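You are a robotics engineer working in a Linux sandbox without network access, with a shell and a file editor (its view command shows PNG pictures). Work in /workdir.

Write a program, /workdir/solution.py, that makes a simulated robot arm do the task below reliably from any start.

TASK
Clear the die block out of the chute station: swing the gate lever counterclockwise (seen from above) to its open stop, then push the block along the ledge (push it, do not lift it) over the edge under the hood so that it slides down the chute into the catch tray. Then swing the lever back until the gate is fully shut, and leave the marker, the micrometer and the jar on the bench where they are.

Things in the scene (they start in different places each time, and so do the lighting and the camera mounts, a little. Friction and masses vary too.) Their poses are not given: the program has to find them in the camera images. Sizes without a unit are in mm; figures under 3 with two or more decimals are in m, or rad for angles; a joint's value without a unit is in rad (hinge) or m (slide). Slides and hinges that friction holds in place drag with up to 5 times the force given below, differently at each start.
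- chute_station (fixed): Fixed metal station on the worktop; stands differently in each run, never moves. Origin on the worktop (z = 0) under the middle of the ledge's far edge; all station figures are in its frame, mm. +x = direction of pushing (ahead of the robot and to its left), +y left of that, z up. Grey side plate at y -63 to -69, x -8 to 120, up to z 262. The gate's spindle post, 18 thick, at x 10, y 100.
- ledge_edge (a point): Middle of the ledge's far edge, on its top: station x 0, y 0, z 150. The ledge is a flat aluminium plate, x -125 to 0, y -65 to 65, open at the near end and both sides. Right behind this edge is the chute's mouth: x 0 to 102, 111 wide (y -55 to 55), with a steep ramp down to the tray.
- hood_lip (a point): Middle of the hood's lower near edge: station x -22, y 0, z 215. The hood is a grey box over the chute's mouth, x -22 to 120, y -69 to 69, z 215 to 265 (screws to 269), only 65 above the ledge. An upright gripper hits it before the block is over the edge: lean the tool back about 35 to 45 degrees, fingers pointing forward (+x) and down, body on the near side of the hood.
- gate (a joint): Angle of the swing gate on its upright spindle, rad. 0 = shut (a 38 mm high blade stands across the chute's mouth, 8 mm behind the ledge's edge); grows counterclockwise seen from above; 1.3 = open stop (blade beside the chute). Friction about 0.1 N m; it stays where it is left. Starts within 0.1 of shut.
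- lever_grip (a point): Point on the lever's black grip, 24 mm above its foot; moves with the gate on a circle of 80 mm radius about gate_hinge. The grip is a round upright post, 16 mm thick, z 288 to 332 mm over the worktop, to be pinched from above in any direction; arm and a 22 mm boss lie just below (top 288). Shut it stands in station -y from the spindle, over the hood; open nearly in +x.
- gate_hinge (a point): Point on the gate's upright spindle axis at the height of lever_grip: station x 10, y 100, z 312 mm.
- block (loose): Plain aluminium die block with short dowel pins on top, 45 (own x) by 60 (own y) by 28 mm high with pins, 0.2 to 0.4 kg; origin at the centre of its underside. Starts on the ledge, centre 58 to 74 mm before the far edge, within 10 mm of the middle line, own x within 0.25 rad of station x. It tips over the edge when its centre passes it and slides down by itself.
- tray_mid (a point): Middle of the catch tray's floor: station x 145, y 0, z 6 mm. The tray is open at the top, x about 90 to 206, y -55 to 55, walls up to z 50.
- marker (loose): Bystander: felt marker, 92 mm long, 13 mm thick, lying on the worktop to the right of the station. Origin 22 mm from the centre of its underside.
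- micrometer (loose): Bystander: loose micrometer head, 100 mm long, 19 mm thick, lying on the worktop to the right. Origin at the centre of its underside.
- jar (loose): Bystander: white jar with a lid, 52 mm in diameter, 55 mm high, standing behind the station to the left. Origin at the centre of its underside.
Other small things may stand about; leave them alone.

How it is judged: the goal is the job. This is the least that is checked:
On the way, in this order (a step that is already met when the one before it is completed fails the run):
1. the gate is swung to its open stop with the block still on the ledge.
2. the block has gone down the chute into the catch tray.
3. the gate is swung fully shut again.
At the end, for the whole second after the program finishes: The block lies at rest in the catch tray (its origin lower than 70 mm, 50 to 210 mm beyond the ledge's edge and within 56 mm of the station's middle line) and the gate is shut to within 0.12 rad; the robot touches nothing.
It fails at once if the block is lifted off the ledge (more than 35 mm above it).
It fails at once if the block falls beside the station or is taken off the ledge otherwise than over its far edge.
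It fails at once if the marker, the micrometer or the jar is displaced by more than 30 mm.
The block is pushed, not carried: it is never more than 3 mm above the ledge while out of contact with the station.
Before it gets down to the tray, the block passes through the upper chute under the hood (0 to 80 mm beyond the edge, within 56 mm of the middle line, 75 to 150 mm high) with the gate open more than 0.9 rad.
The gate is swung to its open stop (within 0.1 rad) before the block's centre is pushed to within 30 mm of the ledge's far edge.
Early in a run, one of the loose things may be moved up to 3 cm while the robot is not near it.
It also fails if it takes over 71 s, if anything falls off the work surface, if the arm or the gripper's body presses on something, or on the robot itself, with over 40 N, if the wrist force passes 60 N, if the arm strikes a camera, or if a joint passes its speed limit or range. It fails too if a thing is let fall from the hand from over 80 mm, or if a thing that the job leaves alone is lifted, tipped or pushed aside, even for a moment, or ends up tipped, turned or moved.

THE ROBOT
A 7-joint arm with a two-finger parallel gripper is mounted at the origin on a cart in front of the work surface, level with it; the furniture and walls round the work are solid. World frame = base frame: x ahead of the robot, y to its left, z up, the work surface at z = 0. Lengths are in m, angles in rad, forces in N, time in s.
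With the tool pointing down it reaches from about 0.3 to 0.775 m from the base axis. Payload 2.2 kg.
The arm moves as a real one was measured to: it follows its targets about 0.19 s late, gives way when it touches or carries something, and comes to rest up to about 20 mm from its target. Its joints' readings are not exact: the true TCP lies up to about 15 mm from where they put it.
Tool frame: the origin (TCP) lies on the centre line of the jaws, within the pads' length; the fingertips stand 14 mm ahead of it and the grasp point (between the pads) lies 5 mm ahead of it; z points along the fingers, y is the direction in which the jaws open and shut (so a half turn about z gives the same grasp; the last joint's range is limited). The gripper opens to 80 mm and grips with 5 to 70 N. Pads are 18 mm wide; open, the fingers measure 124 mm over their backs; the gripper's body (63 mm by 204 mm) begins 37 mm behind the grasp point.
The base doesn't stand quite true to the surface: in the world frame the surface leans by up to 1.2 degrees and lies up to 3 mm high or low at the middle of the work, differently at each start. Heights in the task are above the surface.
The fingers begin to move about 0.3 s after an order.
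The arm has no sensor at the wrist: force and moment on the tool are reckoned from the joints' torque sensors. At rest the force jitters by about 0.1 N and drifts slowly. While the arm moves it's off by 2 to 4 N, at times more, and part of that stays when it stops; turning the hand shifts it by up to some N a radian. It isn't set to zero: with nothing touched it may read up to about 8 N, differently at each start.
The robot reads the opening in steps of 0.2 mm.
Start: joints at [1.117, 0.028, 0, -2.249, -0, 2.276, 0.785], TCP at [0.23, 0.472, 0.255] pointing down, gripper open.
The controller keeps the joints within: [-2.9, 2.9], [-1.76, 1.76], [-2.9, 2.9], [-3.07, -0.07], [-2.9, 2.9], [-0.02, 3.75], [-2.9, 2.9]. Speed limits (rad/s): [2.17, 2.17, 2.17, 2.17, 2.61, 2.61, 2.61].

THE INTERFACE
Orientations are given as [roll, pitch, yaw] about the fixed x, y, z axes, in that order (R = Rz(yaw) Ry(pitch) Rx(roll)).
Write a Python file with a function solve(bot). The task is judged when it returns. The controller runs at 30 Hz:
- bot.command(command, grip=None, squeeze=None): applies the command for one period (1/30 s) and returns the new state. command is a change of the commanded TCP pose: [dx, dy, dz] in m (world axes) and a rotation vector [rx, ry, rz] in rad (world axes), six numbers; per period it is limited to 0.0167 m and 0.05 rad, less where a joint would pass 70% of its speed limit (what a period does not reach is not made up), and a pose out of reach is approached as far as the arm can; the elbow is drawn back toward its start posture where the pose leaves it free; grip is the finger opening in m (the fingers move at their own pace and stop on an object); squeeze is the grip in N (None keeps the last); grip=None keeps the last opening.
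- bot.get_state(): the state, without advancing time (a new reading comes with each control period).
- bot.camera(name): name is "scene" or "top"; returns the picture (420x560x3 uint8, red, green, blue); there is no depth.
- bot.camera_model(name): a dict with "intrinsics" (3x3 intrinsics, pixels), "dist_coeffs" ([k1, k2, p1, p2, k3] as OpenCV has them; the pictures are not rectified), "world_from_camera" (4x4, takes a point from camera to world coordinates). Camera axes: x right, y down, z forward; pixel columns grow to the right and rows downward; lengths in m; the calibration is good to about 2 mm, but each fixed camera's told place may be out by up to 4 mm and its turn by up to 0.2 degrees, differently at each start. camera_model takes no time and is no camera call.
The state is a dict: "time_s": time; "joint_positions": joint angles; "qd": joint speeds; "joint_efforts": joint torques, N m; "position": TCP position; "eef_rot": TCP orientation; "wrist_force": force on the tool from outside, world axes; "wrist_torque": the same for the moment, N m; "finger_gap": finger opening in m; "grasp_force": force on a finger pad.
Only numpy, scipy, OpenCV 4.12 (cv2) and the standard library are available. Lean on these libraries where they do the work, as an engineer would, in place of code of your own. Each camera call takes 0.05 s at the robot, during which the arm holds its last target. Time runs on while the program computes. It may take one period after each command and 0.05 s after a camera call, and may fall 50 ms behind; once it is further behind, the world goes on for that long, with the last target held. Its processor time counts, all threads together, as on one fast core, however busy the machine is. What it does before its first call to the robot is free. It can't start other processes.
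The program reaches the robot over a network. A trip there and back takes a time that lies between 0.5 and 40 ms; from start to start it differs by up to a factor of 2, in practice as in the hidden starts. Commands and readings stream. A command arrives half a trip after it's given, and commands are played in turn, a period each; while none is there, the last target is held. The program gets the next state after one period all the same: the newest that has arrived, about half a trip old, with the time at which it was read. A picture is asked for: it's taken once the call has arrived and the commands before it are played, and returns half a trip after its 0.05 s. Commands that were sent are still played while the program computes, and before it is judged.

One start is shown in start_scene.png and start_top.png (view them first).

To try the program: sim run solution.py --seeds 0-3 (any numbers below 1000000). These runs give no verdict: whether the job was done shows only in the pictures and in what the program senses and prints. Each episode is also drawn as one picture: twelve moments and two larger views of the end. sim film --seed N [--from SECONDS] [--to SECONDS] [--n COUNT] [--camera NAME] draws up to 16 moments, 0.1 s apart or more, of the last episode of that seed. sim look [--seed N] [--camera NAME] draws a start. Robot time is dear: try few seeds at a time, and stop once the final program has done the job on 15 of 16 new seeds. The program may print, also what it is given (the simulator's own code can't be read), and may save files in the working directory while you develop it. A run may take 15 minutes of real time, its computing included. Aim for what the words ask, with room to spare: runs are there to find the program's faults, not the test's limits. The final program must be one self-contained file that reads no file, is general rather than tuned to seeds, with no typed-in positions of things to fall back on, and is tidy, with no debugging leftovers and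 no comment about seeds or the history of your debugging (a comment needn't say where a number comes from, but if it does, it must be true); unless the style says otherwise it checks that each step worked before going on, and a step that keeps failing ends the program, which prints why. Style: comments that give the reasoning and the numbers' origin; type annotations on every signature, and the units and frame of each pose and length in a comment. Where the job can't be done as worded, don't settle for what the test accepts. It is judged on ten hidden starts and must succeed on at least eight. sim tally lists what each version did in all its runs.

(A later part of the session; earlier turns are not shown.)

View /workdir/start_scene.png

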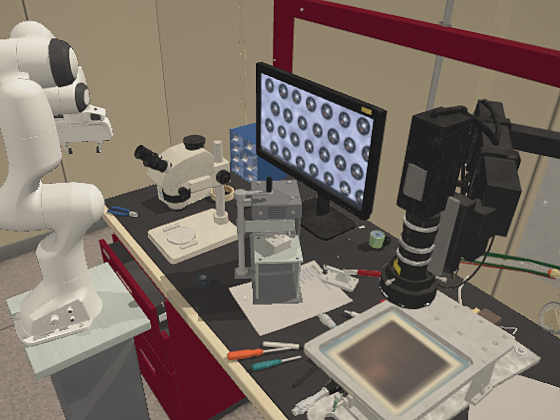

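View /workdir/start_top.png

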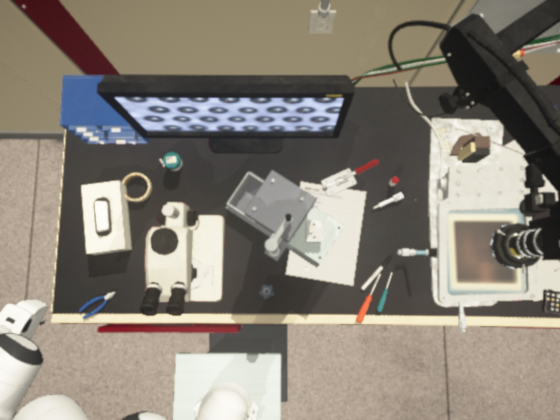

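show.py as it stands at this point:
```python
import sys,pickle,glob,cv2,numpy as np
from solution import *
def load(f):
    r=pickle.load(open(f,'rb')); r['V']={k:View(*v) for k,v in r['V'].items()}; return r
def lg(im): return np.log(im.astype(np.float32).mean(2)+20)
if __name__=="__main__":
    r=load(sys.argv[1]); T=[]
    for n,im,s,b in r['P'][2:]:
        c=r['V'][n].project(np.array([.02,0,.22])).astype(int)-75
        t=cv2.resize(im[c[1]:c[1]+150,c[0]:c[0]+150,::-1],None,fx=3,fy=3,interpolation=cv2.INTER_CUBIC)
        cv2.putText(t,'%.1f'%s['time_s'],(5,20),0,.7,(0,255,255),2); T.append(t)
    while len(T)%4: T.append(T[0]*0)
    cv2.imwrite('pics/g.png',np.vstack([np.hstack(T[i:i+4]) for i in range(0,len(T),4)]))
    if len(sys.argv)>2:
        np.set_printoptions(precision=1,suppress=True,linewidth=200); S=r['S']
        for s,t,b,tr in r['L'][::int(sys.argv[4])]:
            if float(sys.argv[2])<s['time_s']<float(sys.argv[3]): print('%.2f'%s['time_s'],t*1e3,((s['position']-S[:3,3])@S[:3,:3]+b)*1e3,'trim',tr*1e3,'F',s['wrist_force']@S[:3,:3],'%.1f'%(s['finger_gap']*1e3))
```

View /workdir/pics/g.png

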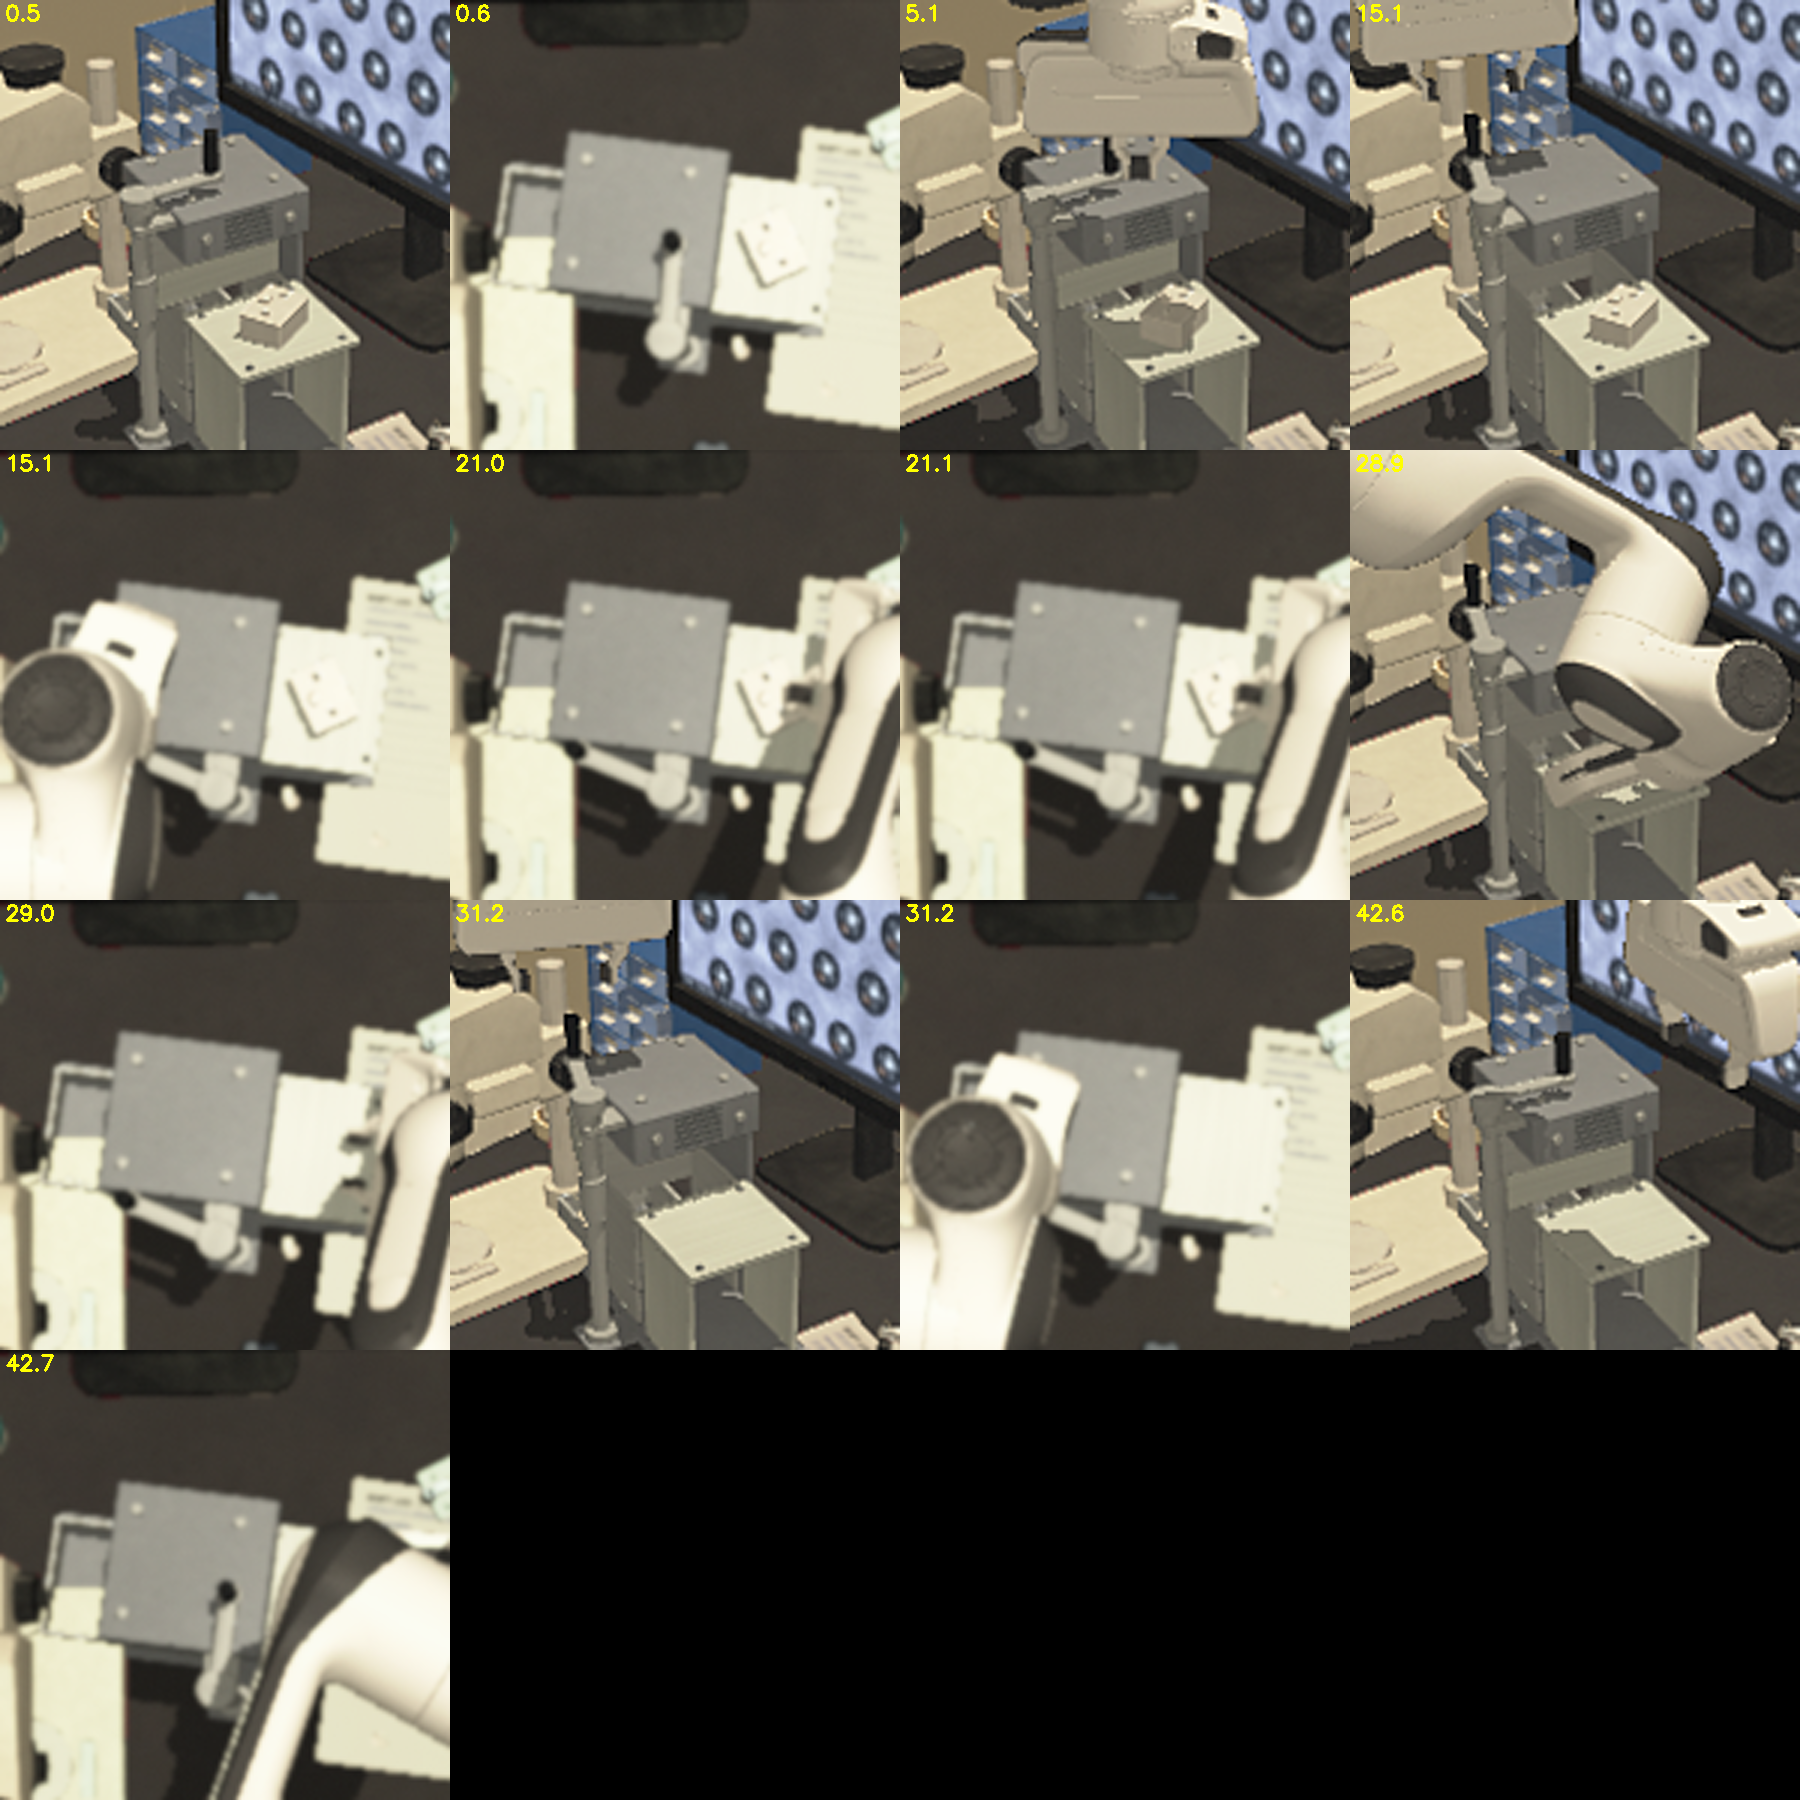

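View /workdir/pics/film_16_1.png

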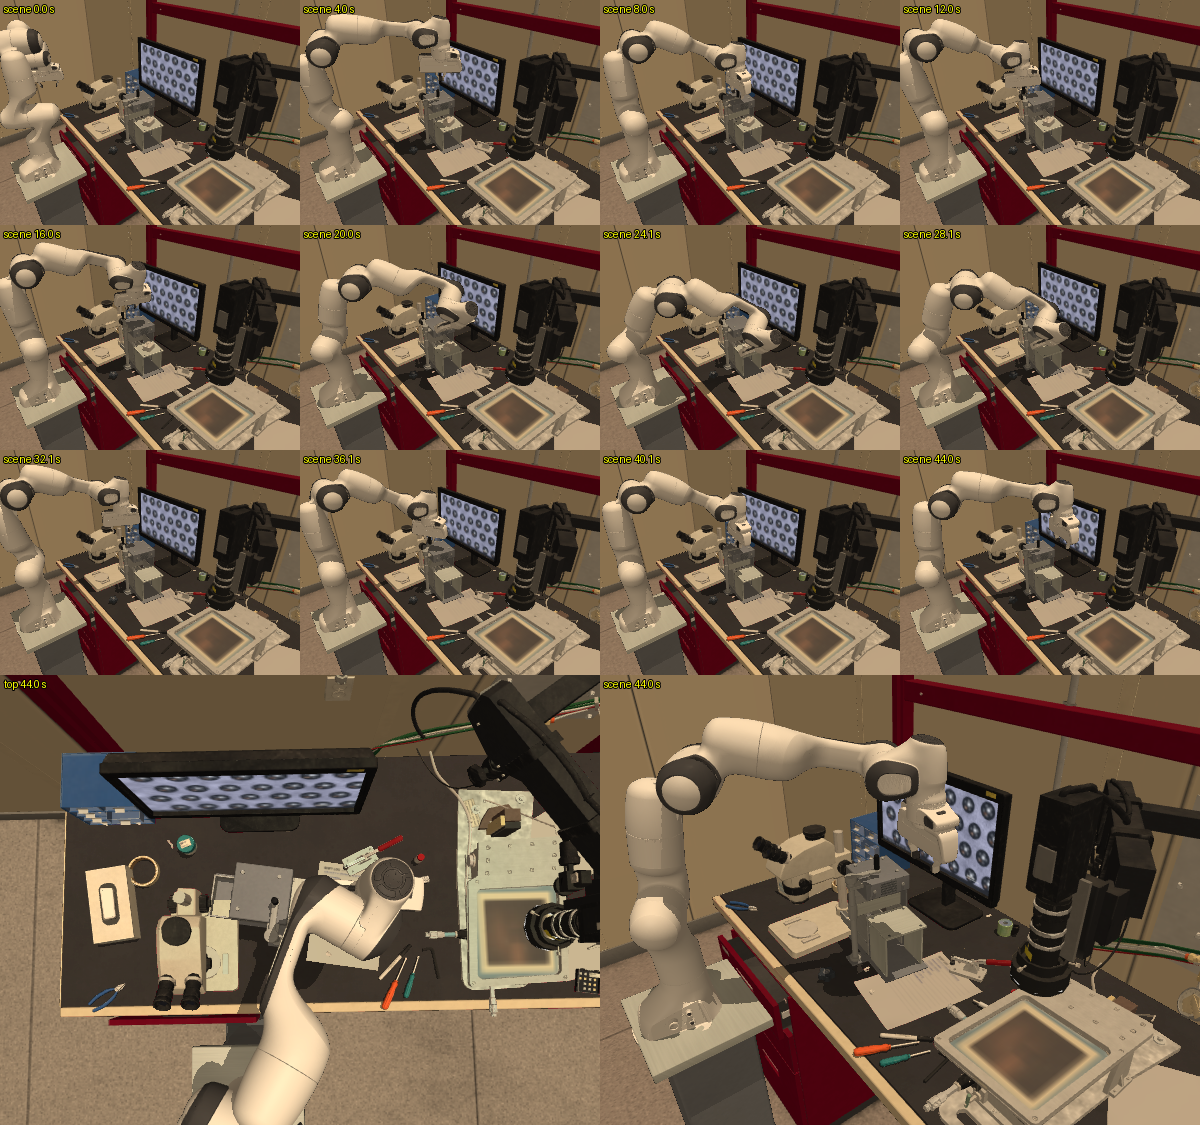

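```bash
cd /workdir; sim film --seed 1 --camera foo; cat > t4.py <<'E'
from show import *
np.set_printoptions(precision=1,suppress=True,linewidth=200)
for f,ts in (('data/r1799214579292906918.pkl',((11,13.5),(37,40.2))),('data/r1799214555194821342.pkl',((8,13.8),))):
    r=load(f);S=r['S']
    for s,t,b,tr in r['L'][::4]:
        if any(a<s['time_s']<c for a,c in ts):
            R=S[:3,:3].T@Rotation.from_euler('xyz',s['eef_rot']).as_matrix(); p=(s['position']-S[:3,3])@S[:3,:3]+b; d=p-HINGE; e=t-HINGE
            print('%.2f cmd %.3f ang %.3f r %.1f'%(s['time_s'],np.arctan2(e[0],-e[1]),np.arctan2(d[0],-d[1]),1e3*np.hypot(*d[:2])),'z',R[:2,2]*1e3,'yaw %.3f'%(np.arctan2(R[1,0],R[0,0])+np.pi/2),'F',s['wrist_force']@S[:3,:3],'M',10*s['wrist_torque']@S[:3,:3],'%.1f %.1f'%(s['finger_gap']*1e3,s['grasp_force']))
    print()
r=load('data/r1799214579292906918.pkl'); T=[]
for n,(i,j) in (('top',(8,10)),('scene',(5,11))):
    a,b=r['P'][i][1],r['P'][j][1]; print(r['P'][i][0],r['P'][j][0])
    c=r['V'][n].project(np.array([.1,0,.05])).astype(int)-40
    T.append(np.hstack([cv2.resize(x[c[1]:c[1]+80,c[0]:c[0]+80,::-1],None,fx=7,fy=7,interpolation=cv2.INTER_CUBIC) for x in (a,b,np.clip(cv2.absdiff(a,b)*4.,0,255).astype('uint8'))]))
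cv2.imwrite('pics/g.png',np.vstack(T))
E
python3 t4.py
```

View /workdir/pics/g.png

```text
11.06 cmd 1.233 ang 1.035 r 79.5 z [-10.5  15.7] yaw 1.117 F [-3.3 -2.7 -1.9] M [-4.9  8.7 -5.9] 15.5 30.4
11.19 cmd 1.285 ang 1.108 r 79.4 z [-10.6  14.9] yaw 1.187 F [-4.5 -2.8 -1. ] M [-6.2  7.7 -6.4] 15.5 30.3
11.32 cmd 1.321 ang 1.165 r 79.3 z [-10.5  14.1] yaw 1.240 F [-4.4 -3.3 -2.2] M [-6.6  7.7 -5.8] 15.5 30.3
11.46 cmd 1.349 ang 1.198 r 79.3 z [-10.3  11.3] yaw 1.265 F [-4.6 -5.2 -1.6] M [-9.7  7.1 -5.2] 15.5 30.2
11.59 cmd 1.376 ang 1.212 r 79.3 z [-10.    8.6] yaw 1.273 F [-4.6 -6.7 -2. ] M [-10.9   7.3  -4.7] 15.5 30.2
11.72 cmd 1.402 ang 1.220 r 79.3 z [-9.8  6.7] yaw 1.277 F [-5.1 -7.3 -2.8] M [-11.9   8.   -4.1] 15.5 30.1
11.86 cmd 1.429 ang 1.228 r 79.3 z [-9.6  4.8] yaw 1.280 F [-5.8 -8.  -3.1] M [-13.4   8.4  -3.4] 15.5 30.1
11.99 cmd 1.456 ang 1.237 r 79.2 z [-9.4  2.7] yaw 1.283 F [-5.9 -9.5 -3.3] M [-15.1   8.5  -2.6] 15.5 30.0
12.12 cmd 1.482 ang 1.245 r 79.2 z [-9.2  0.5] yaw 1.287 F [ -6.2 -10.6  -3.2] M [-17.    8.1  -1.9] 15.5 30.0
12.26 cmd 1.509 ang 1.253 r 79.2 z [-9.  -1.5] yaw 1.290 F [ -5.7 -11.1  -3.2] M [-18.5   7.9  -0.8] 15.5 30.0
12.39 cmd 1.536 ang 1.263 r 79.2 z [-8.8 -3.5] yaw 1.293 F [ -5.8 -11.7  -3. ] M [-19.4   6.7  -0.2] 15.5 30.0
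12.53 cmd 1.562 ang 1.274 r 79.2 z [-8.6 -5.3] yaw 1.295 F [ -4.9 -12.4  -2.3] M [-22.3   4.8   1.3] 15.5 30.0
12.66 cmd 1.589 ang 1.280 r 79.3 z [-8.2 -8.8] yaw 1.296 F [ -4.8 -13.2  -1.9] M [-24.6   5.4   1.6] 15.5 30.0
12.79 cmd 1.616 ang 1.281 r 79.3 z [ -7.9 -11.8] yaw 1.296 F [ -4.5 -14.5  -2.3] M [-26.9   5.3   1.8] 15.5 30.0
12.93 cmd 1.642 ang 1.281 r 79.3 z [ -7.6 -14.5] yaw 1.296 F [ -4.4 -16.3  -2.9] M [-29.1   4.7   1.8] 15.5 30.0
13.06 cmd 1.402 ang 1.280 r 79.3 z [ -7.4 -16.3] yaw 1.296 F [ -5.2 -13.9  -1.7] M [-23.9   5.9   0.9] 15.5 30.1
13.19 cmd 1.281 ang 1.276 r 79.4 z [ -7.3 -16.6] yaw 1.297 F [-4.7 -1.6  3.1] M [1.2 4.3 0.8] 15.5 30.0
13.32 cmd 1.281 ang 1.276 r 79.4 z [ -7.3 -16.6] yaw 1.298 F [-4.5 -1.9  3. ] M [1.  4.3 0.8] 15.5 30.0
13.46 cmd 1.281 ang 1.276 r 79.4 z [ -7.3 -16.3] yaw 1.298 F [-2.1 -1.3  1.3] M [-1.  -0.2 -1.9] 18.2 0.0
37.13 cmd 0.014 ang 0.143 r 81.2 z [  9.4 -17.3] yaw 0.099 F [ 0.7  0.7 -0.2] M [-4.3 -0.8  2. ] 15.5 30.1
37.27 cmd -0.014 ang 0.101 r 81.3 z [  9.  -17.7] yaw 0.058 F [ 0.4  0.5 -0.2] M [-4.6 -0.6  1.6] 15.5 30.1
37.40 cmd -0.041 ang 0.076 r 81.4 z [  8.9 -18. ] yaw 0.039 F [ 1.7 -0.5 -0.5] M [-3.9 -2.7  1.4] 15.5 30.1
37.53 cmd -0.068 ang 0.067 r 81.4 z [  8.9 -18. ] yaw 0.033 F [ 2.2 -0.4  0.2] M [-4.9 -3.7  0.8] 15.5 30.1
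37.67 cmd -0.094 ang 0.059 r 81.4 z [  8.8 -18.1] yaw 0.031 F [ 2.7 -0.6 -0.3] M [-4.4 -5.5 -0.1] 15.5 30.1
37.80 cmd -0.121 ang 0.053 r 81.4 z [  8.8 -18.1] yaw 0.029 F [ 3.8 -0.7  0. ] M [-4.8 -7.1 -0.7] 15.5 30.1
37.93 cmd -0.148 ang 0.046 r 81.5 z [  8.8 -18.2] yaw 0.028 F [ 5.3 -0.7  0. ] M [-4.9 -9.  -0.7] 15.5 30.1
38.07 cmd -0.174 ang 0.040 r 81.5 z [  8.8 -18.2] yaw 0.026 F [ 6.1 -1.1 -0.2] M [ -5.1 -10.7  -1.4] 15.5 30.1
38.20 cmd -0.201 ang 0.033 r 81.5 z [  8.8 -18.3] yaw 0.024 F [ 6.8 -1.7 -0.1] M [ -5.6 -12.5  -2.2] 15.5 30.1
38.33 cmd -0.228 ang 0.027 r 81.5 z [  8.7 -18.3] yaw 0.023 F [ 7.1 -2.5 -0.4] M [ -6.  -14.   -3.1] 15.5 30.1
38.47 cmd -0.254 ang 0.020 r 81.5 z [  8.7 -18.4] yaw 0.021 F [ 7.2 -3.1 -0.5] M [ -6.7 -15.5  -4.3] 15.5 30.1
38.60 cmd -0.281 ang 0.014 r 81.5 z [  8.7 -18.4] yaw 0.020 F [ 8.7 -3.3 -0.4] M [ -7.3 -17.3  -4.5] 15.5 30.1
38.73 cmd -0.308 ang 0.006 r 81.5 z [  8.7 -18.4] yaw 0.018 F [ 9.2 -3.9  0.5] M [ -8.5 -18.2  -4.8] 15.5 30.1
38.87 cmd -0.334 ang -0.009 r 81.6 z [  8.7 -18.5] yaw 0.016 F [ 9.6 -4.   0.1] M [ -8.6 -19.3  -5.1] 15.5 30.0
39.00 cmd -0.361 ang -0.027 r 81.7 z [  8.6 -18.6] yaw 0.014 F [ 9.2 -5.   0.4] M [-10.7 -19.   -5.6] 15.5 30.0
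39.13 cmd -0.388 ang -0.049 r 81.9 z [  8.6 -18.8] yaw 0.010 F [10.4 -5.6  0.6] M [-13.4 -19.2  -4.5] 15.5 30.0
39.27 cmd -0.414 ang -0.054 r 82.0 z [  9.1 -18.9] yaw 0.009 F [11.8 -3.9  1.2] M [-10.6 -22.5  -4.5] 15.5 30.0
39.40 cmd -0.441 ang -0.055 r 82.0 z [  9.1 -18.9] yaw 0.009 F [12.7 -4.   1.2] M [-10.8 -24.2  -4.4] 15.5 30.0
39.53 cmd -0.468 ang -0.056 r 82.0 z [  9.2 -18.9] yaw 0.009 F [13.6 -4.1  1.2] M [-11.2 -26.2  -4.4] 15.5 30.0
39.67 cmd -0.190 ang -0.053 r 82.0 z [  9.3 -18.9] yaw 0.009 F [ 9.4 -3.4  1.2] M [ -9.8 -16.9  -4.4] 15.5 30.0
39.80 cmd -0.055 ang -0.047 r 82.1 z [  9.3 -19. ] yaw 0.007 F [0.6 1.1 1.8] M [-0.5  1.5 -3.7] 15.5 30.0
39.93 cmd -0.055 ang -0.047 r 82.1 z [  9.3 -19. ] yaw 0.005 F [0.1 1.6 1.6] M [-0.5  1.6 -3.7] 15.5 30.0
40.07 cmd -0.055 ang -0.047 r 82.1 z [  9.3 -18.7] yaw 0.005 F [-1.1  2.6 -0. ] M [ 0.7  0.6 -1.4] 18.5 0.0

8.04 cmd 0.005 ang 0.015 r 81.7 z [ 2.  10.2] yaw 0.020 F [ 2.  -5.4 -2.1] M [-9.8 -2.5 -2.5] 70.0 0.0
8.18 cmd 0.005 ang 0.012 r 80.9 z [ 0.9 10.7] yaw 0.020 F [ 0.4 -4.9 -2.8] M [-8.9  0.6 -2.3] 70.0 0.0
8.31 cmd 0.005 ang 0.011 r 80.6 z [-0.6 12.4] yaw 0.020 F [-0.7 -4.  -1.5] M [-7.3  1.5 -1.9] 70.0 0.0
8.44 cmd 0.005 ang 0.011 r 80.5 z [-1.1 14. ] yaw 0.020 F [-0.8 -4.3 -1.6] M [-8.1  2.  -2.2] 70.0 0.0
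8.57 cmd 0.005 ang 0.012 r 80.6 z [-0.5 13.9] yaw 0.020 F [-0.7 -4.5 -1.3] M [-8.2  1.6 -2.2] 70.0 0.0
8.71 cmd 0.005 ang 0.012 r 80.6 z [ 0.1 13.9] yaw 0.020 F [-0.7 -4.6 -1.6] M [-8.2  1.8 -2.2] 70.0 0.0
8.84 cmd 0.005 ang 0.012 r 80.6 z [ 0.6 14.1] yaw 0.020 F [-0.5 -4.6 -1.6] M [-8.2  1.6 -2.2] 65.2 0.0
8.97 cmd 0.005 ang 0.013 r 80.6 z [ 1.1 14.2] yaw 0.020 F [-0.9 -4.8 -1.6] M [-8.2  2.  -2.2] 52.6 0.0
9.11 cmd 0.005 ang 0.014 r 80.6 z [ 1.5 14.4] yaw 0.020 F [-1.1 -4.5 -1.7] M [-8.2  2.6 -2.2] 39.4 0.0
9.24 cmd 0.005 ang 0.014 r 80.6 z [ 2.  14.6] yaw 0.020 F [-1.1 -4.4 -1.5] M [-8.1  2.4 -2.3] 26.1 0.0
9.38 cmd 0.005 ang 0.000 r 80.9 z [-0.1 14.1] yaw 0.019 F [-0.4 -1.2 -0.1] M [-0.9  2.7 -3. ] 15.5 30.0
9.51 cmd 0.007 ang 0.001 r 80.9 z [-0.2 14.1] yaw 0.019 F [-0.9 -1.7 -0.4] M [-1.8  4.  -2.6] 15.5 30.0
9.64 cmd 0.030 ang 0.001 r 80.9 z [-0.  14.2] yaw 0.019 F [-1.8 -2.  -0.2] M [-2.2  5.5 -2.6] 15.5 30.0
9.78 cmd 0.080 ang 0.004 r 80.8 z [-2.6 13.3] yaw 0.022 F [-3.3 -3.8 -0.1] M [-6.1  7.5 -3.2] 15.5 30.0
9.91 cmd 0.157 ang 0.029 r 80.6 z [-3.3 11. ] yaw 0.053 F [-2.8 -7.3 -1.9] M [-13.3   5.5  -4.1] 15.5 30.0
10.04 cmd 0.243 ang 0.092 r 80.1 z [-1.6  7. ] yaw 0.117 F [-2.6 -6.6 -4.1] M [-12.4   7.2  -3.3] 15.5 30.0
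10.18 cmd 0.330 ang 0.174 r 79.6 z [-0.5  3.1] yaw 0.198 F [ -1.4 -10.   -4.3] M [-17.9   6.2  -4.4] 15.5 30.0
10.31 cmd 0.417 ang 0.260 r 79.1 z [0.2 1.2] yaw 0.284 F [-1.5 -9.4 -3.1] M [-17.    6.1  -4.1] 15.5 30.0
10.44 cmd 0.503 ang 0.347 r 78.6 z [0.4 1.1] yaw 0.371 F [-0.9 -5.3 -2.4] M [-9.8  6.8 -3.3] 15.5 30.1
10.57 cmd 0.590 ang 0.430 r 78.3 z [0.  1.9] yaw 0.456 F [-4.2  0.7  0.7] M [ 2.7 13.1 -3.8] 15.5 30.1
10.71 cmd 0.677 ang 0.512 r 77.9 z [-1.1  5.1] yaw 0.541 F [-4.5  1.5  1.2] M [ 3.9 13.7 -4.4] 15.5 30.1
10.84 cmd 0.763 ang 0.594 r 77.5 z [-2.1  7.9] yaw 0.625 F [-3.7  2.6  1.6] M [ 5.3 13.  -4.6] 15.5 30.2
10.97 cmd 0.850 ang 0.677 r 77.0 z [-2.3  9.1] yaw 0.709 F [-3.3  1.3 -1.2] M [ 1.7 13.4 -5.8] 15.5 30.2
11.11 cmd 0.937 ang 0.761 r 76.6 z [-2.8 10.4] yaw 0.794 F [-5.1  2.3 -1.6] M [ 2.  17.  -5.1] 15.5 30.3
11.24 cmd 1.023 ang 0.840 r 76.3 z [-3.7 11.7] yaw 0.880 F [-5.   1.5 -1.9] M [ 0.3 15.9 -4.4] 15.5 30.2
11.38 cmd 1.109 ang 0.917 r 76.0 z [-4.3 13.3] yaw 0.967 F [-3.9  1.1 -0.8] M [-0.2 12.8 -4.7] 15.5 30.2
11.51 cmd 1.184 ang 0.996 r 75.7 z [-5.2 15. ] yaw 1.052 F [-2.7  0.6 -2.1] M [-2.4 11.1 -4.9] 15.5 30.2
11.64 cmd 1.243 ang 1.072 r 75.4 z [-6.3 16.6] yaw 1.128 F [-2.9  0.9 -0.8] M [-2.4 10.6 -4.7] 15.5 30.3
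11.78 cmd 1.287 ang 1.138 r 75.2 z [-7.4 18. ] yaw 1.190 F [-1.8 -1.  -2.2] M [-6.6  9.4 -5.2] 15.5 30.4
11.91 cmd 1.318 ang 1.188 r 75.0 z [-8.4 19.1] yaw 1.237 F [-0.7 -2.1 -2.8] M [-9.5  7.  -5.7] 15.5 30.4
12.04 cmd 1.345 ang 1.218 r 74.9 z [-9.1 19.3] yaw 1.259 F [-1.9 -2.9 -3.8] M [-11.7   8.9  -4.1] 15.5 30.4
12.18 cmd 1.371 ang 1.230 r 74.8 z [-9.1 17.9] yaw 1.266 F [-1.9 -3.4 -3.8] M [-12.5   8.5  -3.9] 15.5 30.4
12.31 cmd 1.398 ang 1.240 r 74.8 z [-8.8 16. ] yaw 1.270 F [-1.7 -3.2 -3.4] M [-12.2   7.8  -3. ] 15.5 30.3
12.44 cmd 1.425 ang 1.249 r 74.8 z [-8.5 13.7] yaw 1.272 F [-1.7 -3.8 -3.4] M [-13.2   7.7  -2.2] 15.5 30.2
12.57 cmd 1.451 ang 1.257 r 74.8 z [-8.1 11.4] yaw 1.275 F [-1.4 -5.4 -3.1] M [-15.4   6.9  -1.7] 15.5 30.2
12.71 cmd 1.478 ang 1.264 r 74.8 z [-7.7  8.6] yaw 1.277 F [-1.4 -6.7 -3. ] M [-17.5   6.9  -1.4] 15.5 30.1
12.84 cmd 1.505 ang 1.265 r 74.8 z [-6.9  5.6] yaw 1.278 F [-1.1 -8.3 -3.5] M [-20.1   6.2  -1.6] 15.5 30.0
12.97 cmd 1.531 ang 1.265 r 74.8 z [-6.  3.] yaw 1.279 F [ -1.4 -10.   -3.6] M [-22.8   6.8  -1.7] 15.5 30.0
13.11 cmd 1.406 ang 1.265 r 74.7 z [-5.1  0.5] yaw 1.279 F [-0.  -9.3 -3.5] M [-20.8   4.   -1.8] 15.5 30.0
13.24 cmd 1.265 ang 1.262 r 74.5 z [-5.   0.4] yaw 1.281 F [ 4.  -5.4 -3.1] M [-12.6  -4.6  -2.2] 15.5 30.0
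13.38 cmd 1.265 ang 1.261 r 74.5 z [-5.1  0.3] yaw 1.284 F [ 4.1 -4.7 -3. ] M [-11.   -4.9  -2.4] 15.5 30.0
13.51 cmd 1.265 ang 1.261 r 74.5 z [-5.1  0.3] yaw 1.284 F [ 4.2 -4.1 -2.9] M [-9.3 -6.  -2.7] 16.0 5.1
13.64 cmd 1.265 ang 1.259 r 74.3 z [-5.3  0.6] yaw 1.285 F [ 2.6 -3.1 -3.9] M [-7.1 -3.3 -2. ] 26.3 0.0
13.78 cmd 1.265 ang 1.257 r 74.2 z [-5.3  0.6] yaw 1.286 F [ 3.1 -3.  -3.8] M [-7.1 -4.2 -2.1] 39.6 0.0

top top
scene scene
refused: cameras: scene, top
```

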